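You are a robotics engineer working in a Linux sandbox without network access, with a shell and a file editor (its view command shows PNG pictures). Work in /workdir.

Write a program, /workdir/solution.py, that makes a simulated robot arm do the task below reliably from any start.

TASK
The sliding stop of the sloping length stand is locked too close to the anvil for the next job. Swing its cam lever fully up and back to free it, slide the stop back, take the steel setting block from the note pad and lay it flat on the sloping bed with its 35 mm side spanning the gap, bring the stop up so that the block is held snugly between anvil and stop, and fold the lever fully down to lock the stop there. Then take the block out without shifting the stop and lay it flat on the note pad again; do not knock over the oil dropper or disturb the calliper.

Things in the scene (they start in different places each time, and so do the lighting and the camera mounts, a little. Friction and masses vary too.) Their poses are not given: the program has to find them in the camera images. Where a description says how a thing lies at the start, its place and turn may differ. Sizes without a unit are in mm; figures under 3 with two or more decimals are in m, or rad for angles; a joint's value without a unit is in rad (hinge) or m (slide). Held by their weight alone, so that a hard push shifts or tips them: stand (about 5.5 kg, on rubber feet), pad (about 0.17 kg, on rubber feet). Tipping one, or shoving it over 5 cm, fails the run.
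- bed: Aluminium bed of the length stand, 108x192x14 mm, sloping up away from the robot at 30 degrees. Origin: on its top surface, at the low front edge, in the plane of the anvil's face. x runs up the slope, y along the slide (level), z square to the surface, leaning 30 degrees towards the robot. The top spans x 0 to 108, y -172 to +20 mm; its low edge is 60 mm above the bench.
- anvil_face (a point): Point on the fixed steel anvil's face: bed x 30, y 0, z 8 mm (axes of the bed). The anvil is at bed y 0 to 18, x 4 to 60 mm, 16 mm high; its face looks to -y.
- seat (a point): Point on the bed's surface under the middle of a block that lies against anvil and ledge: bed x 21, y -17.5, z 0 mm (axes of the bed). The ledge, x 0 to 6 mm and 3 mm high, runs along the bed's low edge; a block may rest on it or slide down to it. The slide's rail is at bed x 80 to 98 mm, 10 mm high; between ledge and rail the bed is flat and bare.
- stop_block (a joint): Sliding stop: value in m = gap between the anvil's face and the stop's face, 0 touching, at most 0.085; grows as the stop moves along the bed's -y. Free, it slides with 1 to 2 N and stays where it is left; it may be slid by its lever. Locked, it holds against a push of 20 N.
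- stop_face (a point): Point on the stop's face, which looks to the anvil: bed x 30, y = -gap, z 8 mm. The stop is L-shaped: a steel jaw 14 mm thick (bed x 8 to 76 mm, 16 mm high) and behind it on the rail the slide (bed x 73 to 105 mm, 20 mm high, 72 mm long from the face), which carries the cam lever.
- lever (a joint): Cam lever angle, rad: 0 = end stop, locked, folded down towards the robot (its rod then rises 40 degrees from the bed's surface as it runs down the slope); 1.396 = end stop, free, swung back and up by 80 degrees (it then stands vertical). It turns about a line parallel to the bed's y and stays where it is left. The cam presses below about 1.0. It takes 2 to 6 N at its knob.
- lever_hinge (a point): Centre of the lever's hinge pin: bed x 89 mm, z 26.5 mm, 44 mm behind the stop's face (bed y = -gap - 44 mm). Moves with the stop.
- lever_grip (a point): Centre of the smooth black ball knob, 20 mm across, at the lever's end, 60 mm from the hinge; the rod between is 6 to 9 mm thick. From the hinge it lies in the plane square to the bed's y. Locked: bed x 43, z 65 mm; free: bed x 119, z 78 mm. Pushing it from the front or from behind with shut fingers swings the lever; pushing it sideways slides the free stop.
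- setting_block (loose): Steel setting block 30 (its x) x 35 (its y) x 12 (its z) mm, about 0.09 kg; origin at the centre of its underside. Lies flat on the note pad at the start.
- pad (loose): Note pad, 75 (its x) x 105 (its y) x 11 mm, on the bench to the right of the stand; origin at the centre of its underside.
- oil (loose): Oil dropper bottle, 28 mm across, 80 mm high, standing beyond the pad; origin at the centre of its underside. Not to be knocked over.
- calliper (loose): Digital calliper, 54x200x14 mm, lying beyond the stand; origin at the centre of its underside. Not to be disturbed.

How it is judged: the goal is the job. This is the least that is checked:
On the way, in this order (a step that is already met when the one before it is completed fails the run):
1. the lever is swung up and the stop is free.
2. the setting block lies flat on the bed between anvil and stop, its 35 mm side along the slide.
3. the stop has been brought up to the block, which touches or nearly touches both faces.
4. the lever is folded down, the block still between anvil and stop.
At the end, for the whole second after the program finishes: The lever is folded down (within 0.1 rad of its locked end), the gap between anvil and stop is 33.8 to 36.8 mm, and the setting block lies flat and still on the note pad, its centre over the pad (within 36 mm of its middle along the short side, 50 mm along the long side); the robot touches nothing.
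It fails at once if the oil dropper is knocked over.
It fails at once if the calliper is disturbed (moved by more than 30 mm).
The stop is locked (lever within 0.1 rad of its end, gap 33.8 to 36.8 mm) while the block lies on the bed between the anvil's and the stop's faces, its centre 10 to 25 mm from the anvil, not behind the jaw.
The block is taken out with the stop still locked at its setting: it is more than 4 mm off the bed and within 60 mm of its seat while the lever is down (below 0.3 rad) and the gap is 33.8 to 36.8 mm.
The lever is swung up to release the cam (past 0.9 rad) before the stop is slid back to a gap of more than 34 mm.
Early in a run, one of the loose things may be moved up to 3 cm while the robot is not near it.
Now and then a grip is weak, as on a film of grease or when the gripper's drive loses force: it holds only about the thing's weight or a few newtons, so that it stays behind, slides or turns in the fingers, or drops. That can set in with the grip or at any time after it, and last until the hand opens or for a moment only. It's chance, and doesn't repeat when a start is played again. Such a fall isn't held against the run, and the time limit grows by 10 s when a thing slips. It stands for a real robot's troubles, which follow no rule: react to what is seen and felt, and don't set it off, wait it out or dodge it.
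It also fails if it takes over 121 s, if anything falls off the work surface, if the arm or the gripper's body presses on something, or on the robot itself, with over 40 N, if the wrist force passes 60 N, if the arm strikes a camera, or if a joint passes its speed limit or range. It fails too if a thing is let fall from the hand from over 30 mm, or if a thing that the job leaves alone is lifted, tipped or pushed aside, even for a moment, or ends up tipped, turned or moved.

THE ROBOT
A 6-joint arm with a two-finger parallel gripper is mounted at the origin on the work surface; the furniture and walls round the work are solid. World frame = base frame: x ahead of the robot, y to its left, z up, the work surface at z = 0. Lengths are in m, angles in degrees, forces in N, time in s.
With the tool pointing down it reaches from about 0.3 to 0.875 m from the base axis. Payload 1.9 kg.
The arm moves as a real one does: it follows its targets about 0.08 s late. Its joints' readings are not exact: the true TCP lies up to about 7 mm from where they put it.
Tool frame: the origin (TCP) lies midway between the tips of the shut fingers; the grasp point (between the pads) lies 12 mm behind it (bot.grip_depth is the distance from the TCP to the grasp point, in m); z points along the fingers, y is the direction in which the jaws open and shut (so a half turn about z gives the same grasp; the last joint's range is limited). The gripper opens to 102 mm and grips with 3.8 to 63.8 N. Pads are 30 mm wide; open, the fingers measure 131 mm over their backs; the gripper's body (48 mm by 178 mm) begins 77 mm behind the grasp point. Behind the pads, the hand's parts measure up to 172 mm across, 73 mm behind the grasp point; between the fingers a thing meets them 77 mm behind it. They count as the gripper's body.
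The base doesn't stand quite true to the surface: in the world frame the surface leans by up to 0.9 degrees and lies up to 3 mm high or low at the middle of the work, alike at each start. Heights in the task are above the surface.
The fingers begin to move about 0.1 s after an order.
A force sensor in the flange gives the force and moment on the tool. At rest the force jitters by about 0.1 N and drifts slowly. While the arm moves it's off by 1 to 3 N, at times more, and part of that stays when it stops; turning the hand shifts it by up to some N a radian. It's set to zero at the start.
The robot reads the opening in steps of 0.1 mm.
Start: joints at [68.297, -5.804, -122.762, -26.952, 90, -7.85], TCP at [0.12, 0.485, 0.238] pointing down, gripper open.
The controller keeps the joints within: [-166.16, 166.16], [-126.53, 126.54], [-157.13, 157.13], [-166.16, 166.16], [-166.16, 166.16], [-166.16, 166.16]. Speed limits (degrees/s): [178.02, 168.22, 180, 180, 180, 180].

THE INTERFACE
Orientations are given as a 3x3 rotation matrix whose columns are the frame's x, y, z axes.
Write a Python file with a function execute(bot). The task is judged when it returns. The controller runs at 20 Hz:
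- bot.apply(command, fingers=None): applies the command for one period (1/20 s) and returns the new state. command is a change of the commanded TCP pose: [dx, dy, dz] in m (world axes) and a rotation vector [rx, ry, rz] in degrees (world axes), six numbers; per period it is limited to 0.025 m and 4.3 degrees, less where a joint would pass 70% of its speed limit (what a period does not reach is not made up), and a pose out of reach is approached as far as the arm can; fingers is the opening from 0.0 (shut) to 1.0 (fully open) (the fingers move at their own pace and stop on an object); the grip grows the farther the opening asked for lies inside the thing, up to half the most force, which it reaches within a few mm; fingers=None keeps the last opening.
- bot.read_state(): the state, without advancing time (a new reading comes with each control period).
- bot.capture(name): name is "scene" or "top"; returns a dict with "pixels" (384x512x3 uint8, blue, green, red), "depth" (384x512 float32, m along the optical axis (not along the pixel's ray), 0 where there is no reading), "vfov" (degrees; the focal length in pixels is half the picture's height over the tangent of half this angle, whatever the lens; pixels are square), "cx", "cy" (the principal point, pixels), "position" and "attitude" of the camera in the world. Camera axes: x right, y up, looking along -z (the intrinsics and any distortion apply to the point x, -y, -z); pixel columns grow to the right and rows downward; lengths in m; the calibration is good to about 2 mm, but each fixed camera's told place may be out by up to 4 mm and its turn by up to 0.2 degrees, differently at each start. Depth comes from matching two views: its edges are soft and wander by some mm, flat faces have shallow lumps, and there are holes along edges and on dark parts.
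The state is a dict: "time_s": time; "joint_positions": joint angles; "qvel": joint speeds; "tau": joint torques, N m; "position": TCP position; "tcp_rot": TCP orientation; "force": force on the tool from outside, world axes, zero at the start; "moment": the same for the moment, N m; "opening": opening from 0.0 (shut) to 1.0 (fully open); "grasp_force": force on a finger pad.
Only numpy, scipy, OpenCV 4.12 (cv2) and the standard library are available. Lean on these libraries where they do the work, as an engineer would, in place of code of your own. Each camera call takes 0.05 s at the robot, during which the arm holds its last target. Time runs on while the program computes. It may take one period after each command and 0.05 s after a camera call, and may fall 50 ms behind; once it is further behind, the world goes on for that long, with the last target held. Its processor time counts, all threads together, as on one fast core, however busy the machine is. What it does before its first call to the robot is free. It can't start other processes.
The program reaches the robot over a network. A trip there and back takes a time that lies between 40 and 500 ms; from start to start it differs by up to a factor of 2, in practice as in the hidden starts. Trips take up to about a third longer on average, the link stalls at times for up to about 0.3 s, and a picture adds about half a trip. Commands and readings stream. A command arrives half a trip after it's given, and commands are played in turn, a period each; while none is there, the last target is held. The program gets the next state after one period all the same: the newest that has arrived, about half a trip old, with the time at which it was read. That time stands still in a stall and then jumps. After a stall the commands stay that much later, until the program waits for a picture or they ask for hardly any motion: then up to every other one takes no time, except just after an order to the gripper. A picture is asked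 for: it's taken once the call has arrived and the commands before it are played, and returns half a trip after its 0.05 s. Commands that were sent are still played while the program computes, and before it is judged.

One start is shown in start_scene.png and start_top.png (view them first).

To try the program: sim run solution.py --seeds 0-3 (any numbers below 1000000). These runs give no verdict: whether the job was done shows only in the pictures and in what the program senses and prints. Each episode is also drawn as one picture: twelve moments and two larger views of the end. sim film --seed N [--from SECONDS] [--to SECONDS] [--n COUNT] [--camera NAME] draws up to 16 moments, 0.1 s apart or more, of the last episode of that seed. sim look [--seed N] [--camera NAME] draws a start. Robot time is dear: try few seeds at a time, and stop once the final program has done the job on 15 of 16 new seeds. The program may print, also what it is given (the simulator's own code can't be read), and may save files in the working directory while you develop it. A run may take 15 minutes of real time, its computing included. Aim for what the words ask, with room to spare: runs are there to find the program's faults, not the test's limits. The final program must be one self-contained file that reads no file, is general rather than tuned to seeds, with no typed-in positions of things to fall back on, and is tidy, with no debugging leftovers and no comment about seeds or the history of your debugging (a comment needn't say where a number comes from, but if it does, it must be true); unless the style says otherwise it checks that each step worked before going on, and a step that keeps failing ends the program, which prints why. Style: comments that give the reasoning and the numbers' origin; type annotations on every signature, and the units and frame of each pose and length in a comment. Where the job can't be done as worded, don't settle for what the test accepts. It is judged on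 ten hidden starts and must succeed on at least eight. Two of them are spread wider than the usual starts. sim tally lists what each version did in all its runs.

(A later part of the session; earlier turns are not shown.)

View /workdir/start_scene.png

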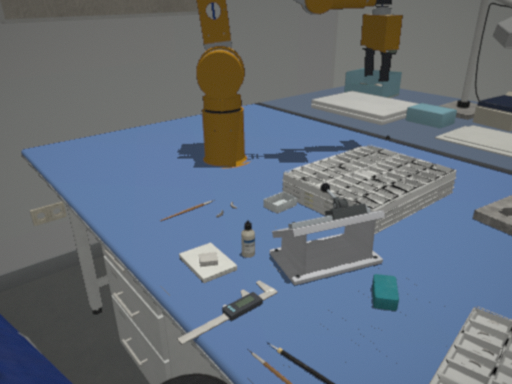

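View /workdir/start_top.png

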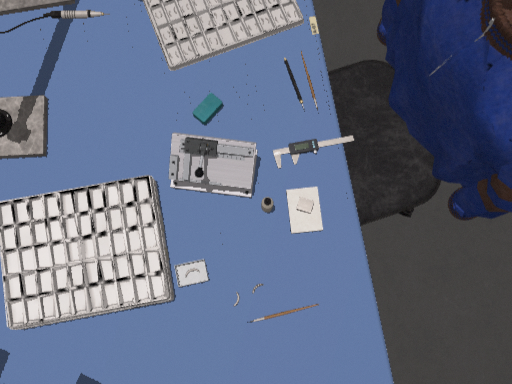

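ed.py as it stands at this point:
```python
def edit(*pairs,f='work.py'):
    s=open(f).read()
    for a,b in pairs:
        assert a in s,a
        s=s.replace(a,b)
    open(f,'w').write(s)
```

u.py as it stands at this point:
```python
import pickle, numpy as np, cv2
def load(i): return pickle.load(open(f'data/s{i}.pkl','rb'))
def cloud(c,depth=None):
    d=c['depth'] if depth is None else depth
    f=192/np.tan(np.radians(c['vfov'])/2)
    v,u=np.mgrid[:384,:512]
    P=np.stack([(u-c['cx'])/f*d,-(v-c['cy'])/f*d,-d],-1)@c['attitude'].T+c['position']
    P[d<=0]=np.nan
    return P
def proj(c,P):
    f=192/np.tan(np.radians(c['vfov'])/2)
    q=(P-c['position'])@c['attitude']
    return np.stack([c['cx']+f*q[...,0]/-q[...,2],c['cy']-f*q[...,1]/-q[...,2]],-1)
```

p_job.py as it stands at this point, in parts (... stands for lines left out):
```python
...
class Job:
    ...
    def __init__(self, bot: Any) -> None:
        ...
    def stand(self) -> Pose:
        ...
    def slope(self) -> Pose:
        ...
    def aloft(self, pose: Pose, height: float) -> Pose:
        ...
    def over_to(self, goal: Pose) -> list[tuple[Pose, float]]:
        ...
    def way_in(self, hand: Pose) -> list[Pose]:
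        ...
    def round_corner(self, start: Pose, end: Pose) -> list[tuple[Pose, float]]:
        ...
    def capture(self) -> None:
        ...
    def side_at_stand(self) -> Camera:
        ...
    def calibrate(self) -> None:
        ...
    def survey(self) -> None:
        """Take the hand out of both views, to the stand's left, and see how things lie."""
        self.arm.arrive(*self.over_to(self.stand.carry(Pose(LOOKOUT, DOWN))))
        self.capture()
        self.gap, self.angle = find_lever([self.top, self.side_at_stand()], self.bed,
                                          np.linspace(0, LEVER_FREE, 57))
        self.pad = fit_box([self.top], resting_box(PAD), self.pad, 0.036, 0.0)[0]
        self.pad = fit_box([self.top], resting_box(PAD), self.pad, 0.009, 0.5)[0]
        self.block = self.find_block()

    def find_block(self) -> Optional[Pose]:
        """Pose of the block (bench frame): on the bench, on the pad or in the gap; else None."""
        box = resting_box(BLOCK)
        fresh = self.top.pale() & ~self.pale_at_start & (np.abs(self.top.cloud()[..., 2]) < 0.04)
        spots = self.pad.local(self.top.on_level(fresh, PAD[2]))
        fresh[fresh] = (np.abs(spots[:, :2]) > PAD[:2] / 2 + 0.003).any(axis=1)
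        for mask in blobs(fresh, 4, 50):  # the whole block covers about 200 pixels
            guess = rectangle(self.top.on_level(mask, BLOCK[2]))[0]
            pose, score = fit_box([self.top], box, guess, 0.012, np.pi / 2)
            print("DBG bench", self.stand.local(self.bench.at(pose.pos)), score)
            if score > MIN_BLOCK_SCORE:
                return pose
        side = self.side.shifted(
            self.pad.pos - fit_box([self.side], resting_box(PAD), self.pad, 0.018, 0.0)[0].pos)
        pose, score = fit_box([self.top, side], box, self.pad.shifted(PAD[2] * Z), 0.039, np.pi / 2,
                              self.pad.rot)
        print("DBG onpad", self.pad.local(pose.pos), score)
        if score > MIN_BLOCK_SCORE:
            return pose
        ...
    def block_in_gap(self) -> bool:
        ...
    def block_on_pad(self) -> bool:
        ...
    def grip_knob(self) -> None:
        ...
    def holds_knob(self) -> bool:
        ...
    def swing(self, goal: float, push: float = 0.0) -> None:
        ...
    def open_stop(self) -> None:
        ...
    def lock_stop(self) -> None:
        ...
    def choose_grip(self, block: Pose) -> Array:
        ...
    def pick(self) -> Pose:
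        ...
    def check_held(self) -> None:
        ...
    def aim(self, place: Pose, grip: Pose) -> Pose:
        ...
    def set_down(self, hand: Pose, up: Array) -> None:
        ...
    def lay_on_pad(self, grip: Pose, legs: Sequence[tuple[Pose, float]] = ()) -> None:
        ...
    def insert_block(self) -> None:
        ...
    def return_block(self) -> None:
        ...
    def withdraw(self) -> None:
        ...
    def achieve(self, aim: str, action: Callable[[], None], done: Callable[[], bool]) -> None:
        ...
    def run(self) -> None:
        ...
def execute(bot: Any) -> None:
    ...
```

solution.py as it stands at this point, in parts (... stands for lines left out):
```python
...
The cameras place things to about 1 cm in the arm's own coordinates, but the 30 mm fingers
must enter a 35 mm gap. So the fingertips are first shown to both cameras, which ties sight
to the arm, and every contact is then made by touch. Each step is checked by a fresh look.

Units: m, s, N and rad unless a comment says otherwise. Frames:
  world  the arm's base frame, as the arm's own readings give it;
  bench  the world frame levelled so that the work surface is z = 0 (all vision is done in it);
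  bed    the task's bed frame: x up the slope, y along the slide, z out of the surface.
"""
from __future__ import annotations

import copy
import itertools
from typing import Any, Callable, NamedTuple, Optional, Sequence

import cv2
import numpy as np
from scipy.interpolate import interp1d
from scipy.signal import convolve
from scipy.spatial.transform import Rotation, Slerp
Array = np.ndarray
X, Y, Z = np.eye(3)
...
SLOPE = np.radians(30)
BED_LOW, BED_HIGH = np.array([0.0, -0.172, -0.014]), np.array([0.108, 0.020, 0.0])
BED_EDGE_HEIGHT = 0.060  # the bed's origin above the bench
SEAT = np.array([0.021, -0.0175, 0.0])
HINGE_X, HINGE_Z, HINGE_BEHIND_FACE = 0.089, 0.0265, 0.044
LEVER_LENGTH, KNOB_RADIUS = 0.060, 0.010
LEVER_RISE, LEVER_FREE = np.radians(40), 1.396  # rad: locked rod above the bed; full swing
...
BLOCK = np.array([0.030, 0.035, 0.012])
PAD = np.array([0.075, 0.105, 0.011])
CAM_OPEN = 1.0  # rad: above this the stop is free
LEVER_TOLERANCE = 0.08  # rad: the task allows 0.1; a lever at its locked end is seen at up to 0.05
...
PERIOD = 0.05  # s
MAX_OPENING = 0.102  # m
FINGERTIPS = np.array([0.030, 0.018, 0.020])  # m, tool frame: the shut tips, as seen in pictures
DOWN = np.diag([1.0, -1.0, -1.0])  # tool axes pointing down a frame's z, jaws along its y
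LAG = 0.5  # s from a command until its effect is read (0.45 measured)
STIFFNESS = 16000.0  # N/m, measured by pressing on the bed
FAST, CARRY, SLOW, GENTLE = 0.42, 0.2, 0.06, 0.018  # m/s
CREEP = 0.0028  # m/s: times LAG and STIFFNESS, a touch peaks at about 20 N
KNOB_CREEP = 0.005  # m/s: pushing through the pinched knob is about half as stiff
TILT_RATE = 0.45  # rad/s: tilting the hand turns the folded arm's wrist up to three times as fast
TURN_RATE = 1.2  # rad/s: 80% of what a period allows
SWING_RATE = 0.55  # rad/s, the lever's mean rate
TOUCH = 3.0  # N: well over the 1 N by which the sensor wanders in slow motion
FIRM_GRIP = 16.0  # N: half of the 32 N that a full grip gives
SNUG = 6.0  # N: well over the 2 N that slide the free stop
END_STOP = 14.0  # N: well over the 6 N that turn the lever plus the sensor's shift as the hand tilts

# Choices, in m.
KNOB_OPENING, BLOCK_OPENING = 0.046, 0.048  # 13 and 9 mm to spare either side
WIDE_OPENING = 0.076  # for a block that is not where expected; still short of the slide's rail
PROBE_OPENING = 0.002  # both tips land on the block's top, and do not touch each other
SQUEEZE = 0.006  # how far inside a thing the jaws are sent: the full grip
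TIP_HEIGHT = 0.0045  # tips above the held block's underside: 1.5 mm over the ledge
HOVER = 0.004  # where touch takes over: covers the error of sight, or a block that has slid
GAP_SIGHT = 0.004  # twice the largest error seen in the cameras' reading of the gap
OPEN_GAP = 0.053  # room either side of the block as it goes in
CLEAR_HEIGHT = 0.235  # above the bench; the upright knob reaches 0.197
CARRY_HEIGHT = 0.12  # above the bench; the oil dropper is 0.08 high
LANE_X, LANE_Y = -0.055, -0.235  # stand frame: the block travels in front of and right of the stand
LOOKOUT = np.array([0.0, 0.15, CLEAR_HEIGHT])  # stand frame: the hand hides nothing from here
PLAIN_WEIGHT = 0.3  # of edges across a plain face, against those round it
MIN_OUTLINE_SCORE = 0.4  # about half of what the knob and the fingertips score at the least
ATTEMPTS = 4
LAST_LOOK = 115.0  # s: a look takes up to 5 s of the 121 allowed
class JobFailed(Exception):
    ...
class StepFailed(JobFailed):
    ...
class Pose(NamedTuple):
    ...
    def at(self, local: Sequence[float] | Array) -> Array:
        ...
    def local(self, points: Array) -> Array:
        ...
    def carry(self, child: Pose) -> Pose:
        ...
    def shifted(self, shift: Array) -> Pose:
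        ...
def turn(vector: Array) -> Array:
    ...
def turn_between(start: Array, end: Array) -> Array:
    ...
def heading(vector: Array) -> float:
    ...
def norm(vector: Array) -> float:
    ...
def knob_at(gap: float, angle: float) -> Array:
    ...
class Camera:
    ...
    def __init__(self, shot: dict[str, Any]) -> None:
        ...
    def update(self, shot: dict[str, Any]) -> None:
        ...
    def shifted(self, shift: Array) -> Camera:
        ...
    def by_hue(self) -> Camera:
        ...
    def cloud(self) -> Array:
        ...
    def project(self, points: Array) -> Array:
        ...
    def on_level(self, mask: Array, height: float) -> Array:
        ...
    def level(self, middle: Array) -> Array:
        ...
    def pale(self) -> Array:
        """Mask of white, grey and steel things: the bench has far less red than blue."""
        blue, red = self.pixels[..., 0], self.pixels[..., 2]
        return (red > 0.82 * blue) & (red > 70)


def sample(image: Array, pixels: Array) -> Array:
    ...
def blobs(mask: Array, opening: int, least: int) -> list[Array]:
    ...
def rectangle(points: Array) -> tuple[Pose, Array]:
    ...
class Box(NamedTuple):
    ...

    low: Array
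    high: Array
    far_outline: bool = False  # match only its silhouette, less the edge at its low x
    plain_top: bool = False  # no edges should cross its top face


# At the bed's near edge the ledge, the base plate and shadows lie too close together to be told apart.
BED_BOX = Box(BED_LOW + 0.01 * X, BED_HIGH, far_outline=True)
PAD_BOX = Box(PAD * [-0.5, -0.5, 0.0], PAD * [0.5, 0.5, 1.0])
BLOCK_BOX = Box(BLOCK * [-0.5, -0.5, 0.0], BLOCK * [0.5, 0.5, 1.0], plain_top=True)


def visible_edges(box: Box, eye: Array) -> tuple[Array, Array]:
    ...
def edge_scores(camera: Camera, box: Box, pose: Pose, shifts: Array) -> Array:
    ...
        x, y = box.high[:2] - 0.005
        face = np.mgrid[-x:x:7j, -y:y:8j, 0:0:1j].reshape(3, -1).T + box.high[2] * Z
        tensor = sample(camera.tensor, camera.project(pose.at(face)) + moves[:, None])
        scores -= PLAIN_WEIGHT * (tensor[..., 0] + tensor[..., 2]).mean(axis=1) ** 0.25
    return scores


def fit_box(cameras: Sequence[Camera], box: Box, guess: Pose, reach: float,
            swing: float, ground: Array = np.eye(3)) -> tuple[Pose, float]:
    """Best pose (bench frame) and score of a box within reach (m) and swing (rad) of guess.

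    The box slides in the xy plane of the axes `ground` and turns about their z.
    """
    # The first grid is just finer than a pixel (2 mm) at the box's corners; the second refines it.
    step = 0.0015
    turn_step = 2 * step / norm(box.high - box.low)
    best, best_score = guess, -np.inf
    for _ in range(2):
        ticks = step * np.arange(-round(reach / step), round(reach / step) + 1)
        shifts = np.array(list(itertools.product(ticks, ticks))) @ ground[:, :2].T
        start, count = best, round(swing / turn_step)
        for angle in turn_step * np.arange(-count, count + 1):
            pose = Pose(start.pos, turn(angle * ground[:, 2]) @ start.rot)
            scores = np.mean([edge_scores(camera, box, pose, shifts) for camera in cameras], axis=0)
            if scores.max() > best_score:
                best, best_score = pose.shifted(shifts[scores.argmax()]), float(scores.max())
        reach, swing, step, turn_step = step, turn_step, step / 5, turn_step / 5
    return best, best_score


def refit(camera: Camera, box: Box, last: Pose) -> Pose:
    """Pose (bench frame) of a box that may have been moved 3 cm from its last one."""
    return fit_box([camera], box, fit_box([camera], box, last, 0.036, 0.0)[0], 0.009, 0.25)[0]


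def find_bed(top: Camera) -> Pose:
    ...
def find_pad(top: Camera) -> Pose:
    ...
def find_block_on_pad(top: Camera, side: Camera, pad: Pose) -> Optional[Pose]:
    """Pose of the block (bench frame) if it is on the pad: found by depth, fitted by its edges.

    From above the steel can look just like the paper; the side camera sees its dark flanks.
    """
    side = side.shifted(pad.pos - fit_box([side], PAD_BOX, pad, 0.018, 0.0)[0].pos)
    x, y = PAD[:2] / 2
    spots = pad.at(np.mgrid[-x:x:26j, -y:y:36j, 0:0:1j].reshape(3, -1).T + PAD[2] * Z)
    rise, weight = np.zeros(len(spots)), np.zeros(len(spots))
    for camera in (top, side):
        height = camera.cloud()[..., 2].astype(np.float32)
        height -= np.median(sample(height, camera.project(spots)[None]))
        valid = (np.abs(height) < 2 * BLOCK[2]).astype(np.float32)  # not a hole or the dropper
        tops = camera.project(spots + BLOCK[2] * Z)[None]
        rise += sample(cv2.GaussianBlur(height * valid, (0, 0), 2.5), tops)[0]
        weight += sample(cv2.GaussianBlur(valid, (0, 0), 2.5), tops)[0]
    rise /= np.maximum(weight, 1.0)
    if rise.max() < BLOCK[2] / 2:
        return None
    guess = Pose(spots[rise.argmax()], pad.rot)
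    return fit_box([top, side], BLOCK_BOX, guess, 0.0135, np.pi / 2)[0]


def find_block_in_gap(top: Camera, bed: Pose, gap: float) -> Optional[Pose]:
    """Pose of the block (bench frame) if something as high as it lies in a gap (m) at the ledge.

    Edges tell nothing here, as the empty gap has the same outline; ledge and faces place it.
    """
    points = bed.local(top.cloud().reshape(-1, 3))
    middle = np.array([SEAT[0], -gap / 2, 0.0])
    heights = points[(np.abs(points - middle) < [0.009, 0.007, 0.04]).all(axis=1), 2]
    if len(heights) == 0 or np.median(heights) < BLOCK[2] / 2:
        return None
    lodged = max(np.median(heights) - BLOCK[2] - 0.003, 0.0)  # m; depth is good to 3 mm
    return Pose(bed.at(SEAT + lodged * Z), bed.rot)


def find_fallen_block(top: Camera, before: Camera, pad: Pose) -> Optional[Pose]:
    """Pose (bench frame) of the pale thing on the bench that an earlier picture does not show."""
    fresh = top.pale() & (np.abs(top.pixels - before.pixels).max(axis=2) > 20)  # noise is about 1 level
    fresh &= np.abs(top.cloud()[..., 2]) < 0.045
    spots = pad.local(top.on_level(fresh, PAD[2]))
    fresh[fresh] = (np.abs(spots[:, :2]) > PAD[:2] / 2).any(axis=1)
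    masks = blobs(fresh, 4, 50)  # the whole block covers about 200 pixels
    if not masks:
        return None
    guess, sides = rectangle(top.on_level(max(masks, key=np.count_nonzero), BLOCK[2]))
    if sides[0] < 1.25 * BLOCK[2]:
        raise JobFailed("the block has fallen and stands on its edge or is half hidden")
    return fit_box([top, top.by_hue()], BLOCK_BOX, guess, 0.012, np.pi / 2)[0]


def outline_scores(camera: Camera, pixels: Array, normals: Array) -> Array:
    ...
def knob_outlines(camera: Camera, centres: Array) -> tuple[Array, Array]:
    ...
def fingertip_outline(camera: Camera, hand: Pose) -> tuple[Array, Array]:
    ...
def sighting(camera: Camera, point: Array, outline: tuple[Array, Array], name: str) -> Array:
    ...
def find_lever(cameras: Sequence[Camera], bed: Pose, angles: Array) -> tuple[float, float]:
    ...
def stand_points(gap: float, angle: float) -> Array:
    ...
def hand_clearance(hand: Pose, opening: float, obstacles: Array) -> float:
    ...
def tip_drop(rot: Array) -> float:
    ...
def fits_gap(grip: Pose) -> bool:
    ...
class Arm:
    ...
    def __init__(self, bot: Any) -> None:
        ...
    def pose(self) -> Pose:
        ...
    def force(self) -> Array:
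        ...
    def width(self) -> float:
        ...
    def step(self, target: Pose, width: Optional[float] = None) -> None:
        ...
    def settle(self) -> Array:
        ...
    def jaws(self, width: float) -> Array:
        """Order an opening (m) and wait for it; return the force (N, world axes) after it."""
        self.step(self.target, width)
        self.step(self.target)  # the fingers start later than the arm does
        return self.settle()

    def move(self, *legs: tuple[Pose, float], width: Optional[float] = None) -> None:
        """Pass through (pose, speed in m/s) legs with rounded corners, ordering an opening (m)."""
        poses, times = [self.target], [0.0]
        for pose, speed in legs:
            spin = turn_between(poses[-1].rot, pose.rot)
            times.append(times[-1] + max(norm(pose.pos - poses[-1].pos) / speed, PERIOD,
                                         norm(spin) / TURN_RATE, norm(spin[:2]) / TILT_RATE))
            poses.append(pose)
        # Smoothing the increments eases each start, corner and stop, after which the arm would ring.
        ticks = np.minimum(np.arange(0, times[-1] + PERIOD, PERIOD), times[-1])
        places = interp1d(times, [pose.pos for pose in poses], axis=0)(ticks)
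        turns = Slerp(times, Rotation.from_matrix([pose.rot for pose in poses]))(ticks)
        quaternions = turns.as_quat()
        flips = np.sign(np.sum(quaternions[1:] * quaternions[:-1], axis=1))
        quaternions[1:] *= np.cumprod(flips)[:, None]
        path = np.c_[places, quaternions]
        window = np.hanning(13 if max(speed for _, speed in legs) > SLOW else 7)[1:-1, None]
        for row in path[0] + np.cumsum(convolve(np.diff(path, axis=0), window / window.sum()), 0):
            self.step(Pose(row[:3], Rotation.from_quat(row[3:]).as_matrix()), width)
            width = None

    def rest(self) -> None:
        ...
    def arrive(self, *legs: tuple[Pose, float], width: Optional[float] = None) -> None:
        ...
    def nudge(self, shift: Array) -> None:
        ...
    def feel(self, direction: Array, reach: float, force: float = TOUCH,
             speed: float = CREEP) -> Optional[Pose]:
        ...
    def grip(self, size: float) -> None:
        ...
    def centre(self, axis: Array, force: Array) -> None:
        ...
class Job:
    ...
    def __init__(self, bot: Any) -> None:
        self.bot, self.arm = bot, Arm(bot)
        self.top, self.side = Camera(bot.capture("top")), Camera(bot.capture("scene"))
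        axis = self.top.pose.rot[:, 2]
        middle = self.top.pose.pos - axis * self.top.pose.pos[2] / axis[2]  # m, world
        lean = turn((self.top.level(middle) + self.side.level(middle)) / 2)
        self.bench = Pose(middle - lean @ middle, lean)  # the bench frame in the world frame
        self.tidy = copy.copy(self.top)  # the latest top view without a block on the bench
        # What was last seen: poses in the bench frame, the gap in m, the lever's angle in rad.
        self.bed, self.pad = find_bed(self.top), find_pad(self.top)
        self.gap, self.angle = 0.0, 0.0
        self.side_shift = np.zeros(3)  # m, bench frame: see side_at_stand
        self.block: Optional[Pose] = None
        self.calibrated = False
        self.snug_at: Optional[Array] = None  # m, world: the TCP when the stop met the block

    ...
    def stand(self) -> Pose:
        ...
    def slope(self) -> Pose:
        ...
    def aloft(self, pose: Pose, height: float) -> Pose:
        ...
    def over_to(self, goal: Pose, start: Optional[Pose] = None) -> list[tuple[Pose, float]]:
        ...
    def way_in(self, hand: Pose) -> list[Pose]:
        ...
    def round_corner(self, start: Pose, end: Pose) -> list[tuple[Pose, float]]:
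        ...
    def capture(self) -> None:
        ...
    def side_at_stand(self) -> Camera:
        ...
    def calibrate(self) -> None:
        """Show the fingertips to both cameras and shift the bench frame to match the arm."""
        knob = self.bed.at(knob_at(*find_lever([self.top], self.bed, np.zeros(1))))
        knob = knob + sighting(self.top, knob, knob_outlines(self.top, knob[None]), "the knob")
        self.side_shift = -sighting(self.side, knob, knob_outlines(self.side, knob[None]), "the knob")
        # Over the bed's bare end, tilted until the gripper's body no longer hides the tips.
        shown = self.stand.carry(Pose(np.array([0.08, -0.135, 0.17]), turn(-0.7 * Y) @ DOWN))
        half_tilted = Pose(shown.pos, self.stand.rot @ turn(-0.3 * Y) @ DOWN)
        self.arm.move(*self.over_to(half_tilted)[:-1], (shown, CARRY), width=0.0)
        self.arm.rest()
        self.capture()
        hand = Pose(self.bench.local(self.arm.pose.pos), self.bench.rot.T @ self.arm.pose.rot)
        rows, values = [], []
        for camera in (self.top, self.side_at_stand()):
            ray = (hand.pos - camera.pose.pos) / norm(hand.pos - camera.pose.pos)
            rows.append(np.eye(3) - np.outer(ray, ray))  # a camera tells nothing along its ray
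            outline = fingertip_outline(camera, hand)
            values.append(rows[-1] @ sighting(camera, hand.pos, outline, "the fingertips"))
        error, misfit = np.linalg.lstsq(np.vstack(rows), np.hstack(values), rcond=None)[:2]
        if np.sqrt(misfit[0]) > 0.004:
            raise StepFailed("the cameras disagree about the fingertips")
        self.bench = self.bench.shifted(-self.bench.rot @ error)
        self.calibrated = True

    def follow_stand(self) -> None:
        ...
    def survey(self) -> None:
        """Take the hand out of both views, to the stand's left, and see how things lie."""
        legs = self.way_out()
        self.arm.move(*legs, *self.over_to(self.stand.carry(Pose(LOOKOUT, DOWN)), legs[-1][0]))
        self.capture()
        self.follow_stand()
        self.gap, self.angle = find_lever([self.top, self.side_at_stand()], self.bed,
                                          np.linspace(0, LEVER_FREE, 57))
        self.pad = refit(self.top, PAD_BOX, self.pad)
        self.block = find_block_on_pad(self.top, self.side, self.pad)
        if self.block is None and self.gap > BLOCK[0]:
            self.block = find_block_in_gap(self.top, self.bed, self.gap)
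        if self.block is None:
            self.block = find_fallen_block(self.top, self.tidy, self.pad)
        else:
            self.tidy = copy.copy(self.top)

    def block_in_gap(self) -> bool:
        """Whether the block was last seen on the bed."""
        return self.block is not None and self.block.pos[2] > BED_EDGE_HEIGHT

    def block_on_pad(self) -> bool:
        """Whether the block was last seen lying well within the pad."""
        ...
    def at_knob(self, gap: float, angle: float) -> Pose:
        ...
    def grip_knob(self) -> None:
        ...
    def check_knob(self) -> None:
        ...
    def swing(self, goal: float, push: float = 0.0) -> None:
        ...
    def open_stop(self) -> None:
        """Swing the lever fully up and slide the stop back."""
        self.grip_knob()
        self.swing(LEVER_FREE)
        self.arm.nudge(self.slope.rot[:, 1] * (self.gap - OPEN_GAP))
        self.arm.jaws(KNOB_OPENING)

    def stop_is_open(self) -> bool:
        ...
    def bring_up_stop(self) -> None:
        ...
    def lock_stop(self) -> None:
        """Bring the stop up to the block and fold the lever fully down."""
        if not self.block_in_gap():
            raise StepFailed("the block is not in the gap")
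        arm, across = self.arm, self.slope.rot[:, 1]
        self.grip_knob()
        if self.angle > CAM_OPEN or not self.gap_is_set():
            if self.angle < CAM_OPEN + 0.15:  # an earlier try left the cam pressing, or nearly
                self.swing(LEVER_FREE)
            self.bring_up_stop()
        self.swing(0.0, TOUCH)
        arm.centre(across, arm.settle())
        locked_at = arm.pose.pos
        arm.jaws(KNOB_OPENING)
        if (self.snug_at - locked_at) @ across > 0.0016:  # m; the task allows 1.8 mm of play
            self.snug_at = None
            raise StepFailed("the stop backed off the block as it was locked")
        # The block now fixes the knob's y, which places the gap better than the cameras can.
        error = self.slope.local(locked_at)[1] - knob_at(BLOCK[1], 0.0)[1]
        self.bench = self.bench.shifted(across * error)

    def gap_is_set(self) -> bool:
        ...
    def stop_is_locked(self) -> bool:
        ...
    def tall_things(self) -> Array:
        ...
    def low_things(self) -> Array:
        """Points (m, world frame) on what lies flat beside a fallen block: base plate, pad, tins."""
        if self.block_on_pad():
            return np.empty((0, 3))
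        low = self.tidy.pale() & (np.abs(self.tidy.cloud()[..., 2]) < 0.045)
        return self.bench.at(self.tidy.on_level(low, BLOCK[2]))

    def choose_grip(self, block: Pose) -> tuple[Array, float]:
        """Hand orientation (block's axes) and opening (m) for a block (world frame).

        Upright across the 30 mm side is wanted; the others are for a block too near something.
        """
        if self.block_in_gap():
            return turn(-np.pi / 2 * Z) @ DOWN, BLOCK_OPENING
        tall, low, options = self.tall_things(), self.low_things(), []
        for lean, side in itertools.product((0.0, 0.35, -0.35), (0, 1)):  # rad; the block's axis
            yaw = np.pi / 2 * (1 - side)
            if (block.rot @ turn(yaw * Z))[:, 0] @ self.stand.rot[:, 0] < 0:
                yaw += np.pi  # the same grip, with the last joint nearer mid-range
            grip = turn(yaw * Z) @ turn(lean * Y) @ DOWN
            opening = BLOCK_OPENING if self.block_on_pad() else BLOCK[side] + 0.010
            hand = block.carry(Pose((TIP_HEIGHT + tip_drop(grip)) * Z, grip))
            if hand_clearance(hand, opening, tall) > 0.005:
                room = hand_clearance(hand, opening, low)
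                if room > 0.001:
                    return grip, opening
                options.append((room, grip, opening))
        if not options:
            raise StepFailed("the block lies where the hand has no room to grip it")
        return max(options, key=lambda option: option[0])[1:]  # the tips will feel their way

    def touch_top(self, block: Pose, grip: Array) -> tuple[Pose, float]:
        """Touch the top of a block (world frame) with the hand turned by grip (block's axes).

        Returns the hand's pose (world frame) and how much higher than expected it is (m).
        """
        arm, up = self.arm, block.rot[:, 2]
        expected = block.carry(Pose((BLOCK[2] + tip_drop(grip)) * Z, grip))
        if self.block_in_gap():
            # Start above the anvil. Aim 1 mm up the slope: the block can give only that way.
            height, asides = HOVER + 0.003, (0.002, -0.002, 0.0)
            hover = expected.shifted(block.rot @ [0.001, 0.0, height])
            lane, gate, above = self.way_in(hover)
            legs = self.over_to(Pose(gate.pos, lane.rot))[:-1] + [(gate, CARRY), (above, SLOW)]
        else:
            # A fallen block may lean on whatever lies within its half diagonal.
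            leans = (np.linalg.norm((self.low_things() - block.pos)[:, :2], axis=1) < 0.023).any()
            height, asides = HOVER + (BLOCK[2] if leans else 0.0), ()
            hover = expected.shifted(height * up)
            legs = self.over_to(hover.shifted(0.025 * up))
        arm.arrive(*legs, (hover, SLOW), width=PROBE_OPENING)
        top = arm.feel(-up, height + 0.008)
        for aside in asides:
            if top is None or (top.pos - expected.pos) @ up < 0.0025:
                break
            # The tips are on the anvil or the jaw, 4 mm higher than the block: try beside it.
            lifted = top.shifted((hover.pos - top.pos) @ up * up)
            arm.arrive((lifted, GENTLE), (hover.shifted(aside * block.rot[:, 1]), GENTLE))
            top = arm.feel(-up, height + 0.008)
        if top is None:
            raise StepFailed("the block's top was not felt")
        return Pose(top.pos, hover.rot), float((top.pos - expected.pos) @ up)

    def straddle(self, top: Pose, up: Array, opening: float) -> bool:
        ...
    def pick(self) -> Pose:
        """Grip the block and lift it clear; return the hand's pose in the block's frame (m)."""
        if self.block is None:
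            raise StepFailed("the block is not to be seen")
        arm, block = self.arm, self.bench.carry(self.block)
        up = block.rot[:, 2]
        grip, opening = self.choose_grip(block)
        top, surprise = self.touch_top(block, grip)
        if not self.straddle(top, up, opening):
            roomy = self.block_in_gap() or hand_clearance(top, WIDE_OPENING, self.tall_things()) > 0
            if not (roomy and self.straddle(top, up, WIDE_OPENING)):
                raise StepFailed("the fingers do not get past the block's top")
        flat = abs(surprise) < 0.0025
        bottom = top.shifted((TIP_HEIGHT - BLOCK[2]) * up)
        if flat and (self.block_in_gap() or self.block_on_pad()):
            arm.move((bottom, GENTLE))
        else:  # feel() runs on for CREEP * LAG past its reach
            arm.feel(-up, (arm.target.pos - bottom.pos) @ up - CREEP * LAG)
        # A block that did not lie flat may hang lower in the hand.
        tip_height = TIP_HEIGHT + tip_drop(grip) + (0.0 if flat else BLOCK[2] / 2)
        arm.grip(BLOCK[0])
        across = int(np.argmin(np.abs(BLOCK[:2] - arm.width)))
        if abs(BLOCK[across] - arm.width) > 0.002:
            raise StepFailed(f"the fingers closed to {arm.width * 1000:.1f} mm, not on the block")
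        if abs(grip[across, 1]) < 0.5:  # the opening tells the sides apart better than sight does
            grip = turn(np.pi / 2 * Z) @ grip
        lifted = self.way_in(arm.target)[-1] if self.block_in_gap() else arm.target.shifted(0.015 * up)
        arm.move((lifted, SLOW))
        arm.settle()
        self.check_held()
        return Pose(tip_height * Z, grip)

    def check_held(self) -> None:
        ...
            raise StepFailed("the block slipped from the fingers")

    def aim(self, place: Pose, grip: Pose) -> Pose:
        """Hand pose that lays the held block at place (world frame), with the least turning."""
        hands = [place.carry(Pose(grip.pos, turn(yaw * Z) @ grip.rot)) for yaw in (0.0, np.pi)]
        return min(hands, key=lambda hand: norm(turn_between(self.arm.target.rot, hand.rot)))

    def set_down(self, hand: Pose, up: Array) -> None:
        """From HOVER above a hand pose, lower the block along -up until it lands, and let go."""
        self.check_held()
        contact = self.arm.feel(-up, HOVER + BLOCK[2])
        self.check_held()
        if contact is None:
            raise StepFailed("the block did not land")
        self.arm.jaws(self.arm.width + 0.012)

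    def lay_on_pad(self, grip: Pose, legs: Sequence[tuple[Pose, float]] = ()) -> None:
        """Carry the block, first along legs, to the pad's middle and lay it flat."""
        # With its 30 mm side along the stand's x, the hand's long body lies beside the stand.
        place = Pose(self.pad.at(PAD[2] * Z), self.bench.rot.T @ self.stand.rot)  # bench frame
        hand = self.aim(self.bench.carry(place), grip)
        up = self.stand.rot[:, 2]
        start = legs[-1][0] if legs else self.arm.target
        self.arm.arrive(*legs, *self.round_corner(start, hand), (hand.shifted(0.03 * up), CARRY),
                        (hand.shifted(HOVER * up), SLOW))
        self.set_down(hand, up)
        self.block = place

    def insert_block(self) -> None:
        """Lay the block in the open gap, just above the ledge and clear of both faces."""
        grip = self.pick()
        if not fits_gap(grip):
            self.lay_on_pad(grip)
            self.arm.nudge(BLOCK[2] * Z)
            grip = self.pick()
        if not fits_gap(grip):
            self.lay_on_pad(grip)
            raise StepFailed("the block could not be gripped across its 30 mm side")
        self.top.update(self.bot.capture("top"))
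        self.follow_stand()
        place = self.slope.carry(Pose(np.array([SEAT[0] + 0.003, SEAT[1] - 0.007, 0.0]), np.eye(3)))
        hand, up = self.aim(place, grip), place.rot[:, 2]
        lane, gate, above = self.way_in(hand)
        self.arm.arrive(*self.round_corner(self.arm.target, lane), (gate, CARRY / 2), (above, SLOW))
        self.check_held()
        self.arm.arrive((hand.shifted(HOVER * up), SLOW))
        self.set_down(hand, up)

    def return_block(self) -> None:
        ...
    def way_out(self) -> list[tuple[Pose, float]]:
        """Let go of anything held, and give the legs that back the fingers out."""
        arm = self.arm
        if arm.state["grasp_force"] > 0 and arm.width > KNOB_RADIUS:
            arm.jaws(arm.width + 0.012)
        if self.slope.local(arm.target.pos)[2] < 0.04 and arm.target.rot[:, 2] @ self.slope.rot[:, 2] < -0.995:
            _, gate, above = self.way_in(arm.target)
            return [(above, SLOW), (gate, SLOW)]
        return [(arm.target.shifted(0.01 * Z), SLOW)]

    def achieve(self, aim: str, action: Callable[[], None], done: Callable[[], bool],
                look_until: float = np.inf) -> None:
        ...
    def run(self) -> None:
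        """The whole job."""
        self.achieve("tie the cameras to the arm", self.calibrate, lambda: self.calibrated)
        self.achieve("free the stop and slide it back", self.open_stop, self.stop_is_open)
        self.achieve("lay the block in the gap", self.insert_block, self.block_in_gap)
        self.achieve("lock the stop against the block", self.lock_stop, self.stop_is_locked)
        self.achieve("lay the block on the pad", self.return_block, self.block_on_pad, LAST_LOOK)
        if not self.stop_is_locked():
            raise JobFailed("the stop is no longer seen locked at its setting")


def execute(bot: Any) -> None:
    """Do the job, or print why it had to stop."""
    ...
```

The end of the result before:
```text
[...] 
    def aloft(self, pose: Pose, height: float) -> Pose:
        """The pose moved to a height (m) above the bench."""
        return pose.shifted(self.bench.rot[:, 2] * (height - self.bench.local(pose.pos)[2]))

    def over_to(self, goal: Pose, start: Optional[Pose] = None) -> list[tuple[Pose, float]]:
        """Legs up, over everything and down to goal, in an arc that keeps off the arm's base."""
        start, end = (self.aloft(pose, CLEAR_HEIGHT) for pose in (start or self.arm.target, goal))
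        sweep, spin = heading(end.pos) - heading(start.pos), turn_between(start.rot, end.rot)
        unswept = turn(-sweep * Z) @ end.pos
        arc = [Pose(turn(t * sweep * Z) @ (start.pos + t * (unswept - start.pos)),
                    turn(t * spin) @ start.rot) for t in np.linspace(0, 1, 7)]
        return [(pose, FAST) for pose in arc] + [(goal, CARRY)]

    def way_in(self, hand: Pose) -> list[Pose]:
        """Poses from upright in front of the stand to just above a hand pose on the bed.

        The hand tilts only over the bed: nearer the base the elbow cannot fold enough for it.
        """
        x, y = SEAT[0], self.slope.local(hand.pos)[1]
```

```bash
cd /workdir; python3 - <<'E'
from ed import edit
s=open('solution.py').read()
def between(a,b): i=s.index(a);return s[i:s.index(b,i)]
edit(
(between("def fit_box","    # The first grid"),'''def fit_box(cameras: Sequence[Camera], box: Box, guess: Pose, reach: float, swing: float) -> Pose:
    """Best pose (bench frame) of a box slid by up to reach (m) and turned by up to swing (rad)."""
'''),
("np.array(list(itertools.product(ticks, ticks))) @ ground[:, :2].T","np.array(list(itertools.product(ticks, ticks, [0.0])))"),
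("angle * ground[:, 2]","angle * Z"),("    return best, best_score\n","    return best\n"),
("0.036, 0.0)[0], 0.009, 0.25)[0]","0.036, 0.0), 0.009, 0.25)"),("0.018, 0.0)[0]","0.018, 0.0)"),("np.pi / 2)[0]","np.pi / 2)"),
("rise.max() < BLOCK[2] / 2","rise.max() < 0.45 * BLOCK[2]"),
(between("def find_block_in_gap","def find_fallen"),'''def height_in_gap(top: Camera, bed: Pose, gap: float) -> float:
    """Height (m, bed frame) of what lies by the ledge in the middle of a gap (m).

    Edges tell nothing here, as the empty gap has the same outline as the block.
    """
    points = bed.local(top.cloud().reshape(-1, 3))
    middle = np.array([SEAT[0], -gap / 2, 0.0])
    heights = points[(np.abs(points - middle) < [0.009, 0.007, 0.04]).all(axis=1), 2]
    return float(np.median(heights)) if len(heights) else 0.0


'''),
(between("        self.block = find_block_on_pad(","    def block_in_gap"),'''        self.block = self.find_block()
        if self.block_on_pad() or self.block_in_gap():
            self.tidy = copy.copy(self.top)
        if self.block_on_pad() and self.stop_is_open():
            self.empty_gap = height_in_gap(self.top, self.bed, self.gap)

    def find_block(self) -> Optional[Pose]:
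        """Pose of the block (bench frame) in the gap, on the pad or on the bench; else None."""
        rise = 0.0  # m, over the empty gap: depth has lumps of up to 5 mm that stay through a run
        if self.empty_gap is not None:
            rise = height_in_gap(self.top, self.bed, self.gap) - self.empty_gap
        if rise < 0.65 * BLOCK[2]:
            elsewhere = (find_block_on_pad(self.top, self.side, self.pad)
                         or find_fallen_block(self.top, self.tidy, self.pad))
            if elsewhere is not None or rise < 0.3 * BLOCK[2]:
                return elsewhere
        # Ledge and faces place it. A rise well beyond the noise means that it is lodged askew.
        lodged = rise - BLOCK[2] - 0.003 if rise > 1.5 * BLOCK[2] else 0.0
        return Pose(self.bed.at(SEAT + lodged * Z), self.bed.rot)

'''),
("        self.calibrated = False\n","        self.empty_gap: Optional[float] = None  # m, bed frame: the height read in the open gap\n        self.calibrated = False\n"),
('''        self.step(self.target, width)
        self.step(self.target)  # the fingers start later than the arm does
        return self.settle()
''','''        before = self.width
        self.step(self.target, width)
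        self.step(self.target)  # the fingers start later than the arm does
        force = self.settle()
        late = abs(self.width - before) < 0.001 < abs(width - before)  # a stall held the order up
        return self.settle() if late else force
'''),
('''        return (red > 0.82 * blue) & (red > 70)
''','''        on_bench = cv2.medianBlur(self.cloud()[..., 2].astype(np.float32), 5) > -0.05  # not floor
        return (red > 0.82 * blue) & (red > 50) & on_bench
'''),
('''        self.grip_knob()
        self.swing(LEVER_FREE)
''','''        if self.angle < LEVER_TOLERANCE:  # locked: the end stop places it better than sight does
            self.angle = 0.0
        self.grip_knob()
        self.swing(LEVER_FREE)
'''),
("turns the folded arm's wrist up to three times as fast","turns the folded arm's wrist several times as fast"),
("is about half as stiff","is less than half as stiff"),
("# N: well over the 6 N that turn the lever plus the sensor's shift as the hand tilts","# N: over the 6 N that turn the lever plus the sensor's shift as the hand tilts"),
("# At the bed's near edge the ledge, the base plate and shadows lie too close together to be told apart.","# At the bed's near edge, ledge, base plate and shadows lie too close together to be told apart."),
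("    fresh = top.pale() & (np.abs(top.pixels - before.pixels).max(axis=2) > 20)  # noise is about 1 level\n    fresh &= np.abs(top.cloud()[..., 2]) < 0.045\n","    changed = np.abs(top.pixels - before.pixels).max(axis=2) > 20  # the noise is about 1 level\n    fresh = changed & top.pale() & (np.abs(top.cloud()[..., 2]) < 0.045)\n"),
("Smoothing the increments eases each start, corner and stop, after which the arm would ring.","Smoothed increments ease each start, corner and stop, which would set the arm ringing."),
("on what lies flat beside a fallen block: base plate, pad, tins.","on what may lie beside a fallen block: base plate, pad, box."),
('''        lifted = self.way_in(arm.target)[-1] if self.block_in_gap() else arm.target.shifted(0.015 * up)
        arm.move((lifted, SLOW))
''','''        if self.block_in_gap():
            arm.move((self.way_in(arm.target)[-1], SLOW))
        else:
            arm.nudge(0.015 * up)
'''),
('''        if self.slope.local(arm.target.pos)[2] < 0.04 and arm.target.rot[:, 2] @ self.slope.rot[:, 2] < -0.995:
''','''        square_to_bed = arm.target.rot[:, 2] @ self.slope.rot[:, 2] < -0.995
        if square_to_bed and self.slope.local(arm.target.pos)[2] < 0.04:
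'''),
('''        self.side_shift = -sighting(self.side, knob, knob_outlines(self.side, knob[None]), "the knob")
''','''        outline = knob_outlines(self.side, knob[None])
        self.side_shift = -sighting(self.side, knob, outline, "the knob")
'''),
('''    def set_down(self, hand: Pose, up: Array) -> None:
        """From HOVER above a hand pose, lower the block along -up until it lands, and let go."""''','''    def set_down(self, up: Array) -> None:
        """Lower the hovering block along -up (world axes) until it lands, and let go."""'''),
("self.set_down(hand, up)","self.set_down(up)"),
('''seen locked at its setting")
''','''seen locked at its setting")
        x, y, _ = self.pad.local(self.block.pos) * 1000  # mm, pad frame
        print(f"Finished: lever at {self.angle:.2f} rad, gap {self.gap * 1000:.1f} mm by sight, "
              f"block ({x:.0f}, {y:.0f}) mm from the pad's middle")
'''),
("  bed    the task's bed frame: x up the slope, y along the slide, z out of the surface.\n","  bed    the task's bed frame: x up the slope, y along the slide, z out of the surface;\n  stand  on the bench under the bed's origin: x level and away from the robot, the bed's y, z up.\n"),
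f='solution.py')
E
sed -n 655,795p solution.py; awk 'length>100{print FNR}' solution.py
python3 - <<'E'
exec(open('/workdir/solution.py').read())
import sys;sys.path.insert(0,'/workdir')
from u import load
for i in (0,1,2,3,4,5,11,20,23,25,27):
    top=Camera(load(i)['top'][0]);ax=top.pose.rot[:,2];top.level(top.pose.pos-ax*top.pose.pos[2]/ax[2]);print(find_pad(top).pos.round(3),end='')
E
sim run solution.py --seeds 100-103
```

```text
        """Poses from upright in front of the stand to just above a hand pose on the bed.

        The hand tilts only over the bed: nearer the base the elbow cannot fold enough for it.
        """
        x, y = SEAT[0], self.slope.local(hand.pos)[1]
        across = self.slope.rot[:, 1]
        return [Pose(self.stand.at([LANE_X, y, CARRY_HEIGHT]), turn(SLOPE * across) @ hand.rot),
                Pose(self.slope.at([x + 0.018, y, 0.046]), turn(0.6 * SLOPE * across) @ hand.rot),
                Pose(self.slope.at([x + 0.010, y, 0.027]), hand.rot)]  # block 6 mm over the anvil

    def round_corner(self, start: Pose, end: Pose) -> list[tuple[Pose, float]]:
        """Legs at carrying height from over start to over end, round the stand's right corner."""
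        start, end = self.aloft(start, CARRY_HEIGHT), self.aloft(end, CARRY_HEIGHT)
        first, last = self.stand.local(start.pos), self.stand.local(end.pos)
        poses = [start, end]
        if (first[1] - BED_LOW[1]) * (last[1] - BED_LOW[1]) < 0:
            rot = turn(turn_between(start.rot, end.rot) / 2) @ start.rot
            poses.insert(1, Pose(self.stand.at([LANE_X, LANE_Y, CARRY_HEIGHT]), rot))
        return [(pose, CARRY) for pose in poses]

    # ---- looking

    def capture(self) -> None:
        """Take a new picture with each camera."""
        self.top.update(self.bot.capture("top"))
        self.side.update(self.bot.capture("scene"))

    def side_at_stand(self) -> Camera:
        """The side camera, shifted so that it agrees with the top camera at the stand."""
        return self.side.shifted(self.side_shift)

    def calibrate(self) -> None:
        """Show the fingertips to both cameras and shift the bench frame to match the arm."""
        knob = self.bed.at(knob_at(*find_lever([self.top], self.bed, np.zeros(1))))
        knob = knob + sighting(self.top, knob, knob_outlines(self.top, knob[None]), "the knob")
        outline = knob_outlines(self.side, knob[None])
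        self.side_shift = -sighting(self.side, knob, outline, "the knob")
        # Over the bed's bare end, tilted until the gripper's body no longer hides the tips.
        shown = self.stand.carry(Pose(np.array([0.08, -0.135, 0.17]), turn(-0.7 * Y) @ DOWN))
        half_tilted = Pose(shown.pos, self.stand.rot @ turn(-0.3 * Y) @ DOWN)
        self.arm.move(*self.over_to(half_tilted)[:-1], (shown, CARRY), width=0.0)
        self.arm.rest()
        self.capture()
        hand = Pose(self.bench.local(self.arm.pose.pos), self.bench.rot.T @ self.arm.pose.rot)
        rows, values = [], []
        for camera in (self.top, self.side_at_stand()):
            ray = (hand.pos - camera.pose.pos) / norm(hand.pos - camera.pose.pos)
            rows.append(np.eye(3) - np.outer(ray, ray))  # a camera tells nothing along its ray
            outline = fingertip_outline(camera, hand)
            values.append(rows[-1] @ sighting(camera, hand.pos, outline, "the fingertips"))
        error, misfit = np.linalg.lstsq(np.vstack(rows), np.hstack(values), rcond=None)[:2]
        if np.sqrt(misfit[0]) > 0.004:
            raise StepFailed("the cameras disagree about the fingertips")
        self.bench = self.bench.shifted(-self.bench.rot @ error)
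        self.calibrated = True

    def follow_stand(self) -> None:
        """Take up the stand's new pose if the top picture shows that it has been moved."""
        bed = refit(self.top.by_hue(), BED_BOX, self.bed)
        corners = np.array([BED_LOW, BED_HIGH])
        if np.abs(bed.at(corners) - self.bed.at(corners)).max() > 0.002:
            self.bed = bed

    def survey(self) -> None:
        """Take the hand out of both views, to the stand's left, and see how things lie."""
        legs = self.way_out()
        self.arm.move(*legs, *self.over_to(self.stand.carry(Pose(LOOKOUT, DOWN)), legs[-1][0]))
        self.capture()
        self.follow_stand()
        self.gap, self.angle = find_lever([self.top, self.side_at_stand()], self.bed,
                                          np.linspace(0, LEVER_FREE, 57))
        self.pad = refit(self.top, PAD_BOX, self.pad)
        self.block = self.find_block()
        if self.block_on_pad() or self.block_in_gap():
            self.tidy = copy.copy(self.top)
        if self.block_on_pad() and self.stop_is_open():
            self.empty_gap = height_in_gap(self.top, self.bed, self.gap)

    def find_block(self) -> Optional[Pose]:
        """Pose of the block (bench frame) in the gap, on the pad or on the bench; else None."""
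        rise = 0.0  # m, over the empty gap: depth has lumps of up to 5 mm that stay through a run
        if self.empty_gap is not None:
            rise = height_in_gap(self.top, self.bed, self.gap) - self.empty_gap
        if rise < 0.65 * BLOCK[2]:
            elsewhere = (find_block_on_pad(self.top, self.side, self.pad)
                         or find_fallen_block(self.top, self.tidy, self.pad))
            if elsewhere is not None or rise < 0.3 * BLOCK[2]:
                return elsewhere
        # Ledge and faces place it. A rise well beyond the noise means that it is lodged askew.
        lodged = rise - BLOCK[2] - 0.003 if rise > 1.5 * BLOCK[2] else 0.0
        return Pose(self.bed.at(SEAT + lodged * Z), self.bed.rot)

    def block_in_gap(self) -> bool:
        """Whether the block was last seen on the bed."""
        return self.block is not None and self.block.pos[2] > BED_EDGE_HEIGHT

    def block_on_pad(self) -> bool:
        """Whether the block was last seen lying well within the pad."""
        return self.block is not None and bool(
            (np.abs(self.pad.local(self.block.pos)[:2]) < PAD[:2] / 2 - 0.010).all())

    # ---- the lever

    def at_knob(self, gap: float, angle: float) -> Pose:
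        """Hand pose (world frame) that pinches the knob for a gap (m) and a lever angle (rad).

        The jaws lie along the hinge. A knob that spins between the pads creeps across them, so
        the hand turns with the lever as far as the arm's reach allows: 50 of its 80 degrees.
        """
        rot = self.stand.rot @ turn(np.radians(-10 + 50 * angle / LEVER_FREE) * Y) @ DOWN
        return Pose(self.slope.at(knob_at(gap, angle)) + self.bot.grip_depth * rot[:, 2], rot)

    def grip_knob(self) -> None:
        """Pinch the knob where it was last seen."""
        hand = self.at_knob(self.gap, self.angle)
        self.arm.arrive(*self.over_to(hand.shifted(0.035 * Z)), (hand, SLOW), width=KNOB_OPENING)
        self.arm.grip(2 * KNOB_RADIUS)
        self.check_knob()

    def check_knob(self) -> None:
        """Fail unless the knob is keeping the fingers apart."""
        if self.arm.width < 2 * KNOB_RADIUS - SQUEEZE / 2:
            raise StepFailed("the knob is not between the fingers")

    def swing(self, goal: float, push: float = 0.0) -> None:
        """Swing the held lever to the end stop at goal (rad).

        While the cam is open, the stop is pressed towards the anvil with push (N).
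        """
        arm, axes = self.arm, self.slope.rot
        # The hand's offset from the ideal arc (m, world) yields to forces that do not turn the lever.
        give = arm.target.pos - self.at_knob(self.gap, self.angle).pos
        count = int(max(abs(goal - self.angle) / SWING_RATE, 0.5) / PERIOD)
        for share in (1 - np.cos(np.linspace(0, np.pi, count))) / 2:
            angle = self.angle + share * (goal - self.angle)
            arm.step(self.at_knob(self.gap, angle).shifted(give))
            knob = self.slope.local(arm.pose.at(-self.bot.grip_depth * Z))
            rod = (knob - [HINGE_X, 0, HINGE_Z]) * [1, 0, 1] / LEVER_LENGTH
            force = arm.force @ axes + (push if angle > CAM_OPEN else 0.0) * Y
            give = give + axes @ (force @ rod * rod + force[1] * Y) / STIFFNESS * PERIOD / LAG
        force = arm.settle()
785
[ 0.514 -0.297  0.   ][ 0.443 -0.322  0.   ][ 0.503 -0.305  0.   ][ 0.426 -0.351  0.   ][ 0.46  -0.266  0.   ][ 0.533 -0.321  0.   ][ 0.508 -0.311  0.   ][ 0.43  -0.349  0.   ][ 0.482 -0.303  0.   ][ 0.457 -0.304  0.   ][ 0.509 -0.307  0.   ]seed 100: ran (87.1 s, 1.07 s of it while the program computed)
  peaks (forces smoothed over 0.04 s; joint_speed as a share of its limit): {'wrist_N': 25.65, 'joint_speed': 0.47}
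  printed:
    8.3 s: done: tie the cameras to the arm
    22.1 s: done: free the stop and slide it back
    45.2 s: done: lay the block in the gap
    60.9 s: done: lock the stop against the block
    84.5 s: done: lay the block on the pad
    Finished: lever at 0.00 rad, gap 34.5 mm by sight, block (-4, -3) mm from the pad's middle
seed 101: ran (89.88 s, 1.18 s of it while the program computed)
  peaks (forces smoothed over 0.04 s; joint_speed as a share of its limit): {'wrist_N': 21.95, 'joint_speed': 0.47}
  printed:
    8.1 s: done: tie the cameras to the arm
    21.0 s: done: free the stop and slide it back
    44.4 s: done: lay the block in the gap
    63.2 s: done: lock the stop against the block
    87.3 s: done: lay the block on the pad
    Finished: lever at 0.02 rad, gap 34.0 mm by sight, block (-4, -2) mm from the pad's middle
seed 102: ran (88.93 s, 1.1 s of it while the program computed)
  peaks (forces smoothed over 0.04 s; joint_speed as a share of its limit): {'wrist_N': 19.99, 'joint_speed': 0.56}
  printed:
    8.5 s: done: tie the cameras to the arm
    22.3 s: done: free the stop and slide it back
    46.3 s: done: lay the block in the gap
    63.0 s: done: lock the stop against the block
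    86.2 s: done: lay the block on the pad
    Finished: lever at 0.02 rad, gap 35.0 mm by sight, block (-3, -4) mm from the pad's middle
seed 103: ran (90.08 s, 1.23 s of it while the program computed)
  peaks (forces smoothed over 0.04 s; joint_speed as a share of its limit): {'wrist_N': 22.54, 'joint_speed': 0.53}
  printed:
    8.6 s: done: tie the cameras to the arm
    22.6 s: done: free the stop and slide it back
    46.9 s: done: lay the block in the gap
    64.0 s: done: lock the stop against the block
    87.4 s: done: lay the block on the pad
    Finished: lever at 0.02 rad, gap 34.5 mm by sight, block (-3, -4) mm from the pad's middle
seed 100 drawn, picture: /workdir/pics/film_43_100.png
seed 101 drawn, picture: /workdir/pics/film_43_101.png
seed 102 drawn, picture: /workdir/pics/film_43_102.png
seed 103 drawn, picture: /workdir/pics/film_43_103.png
4 run
```

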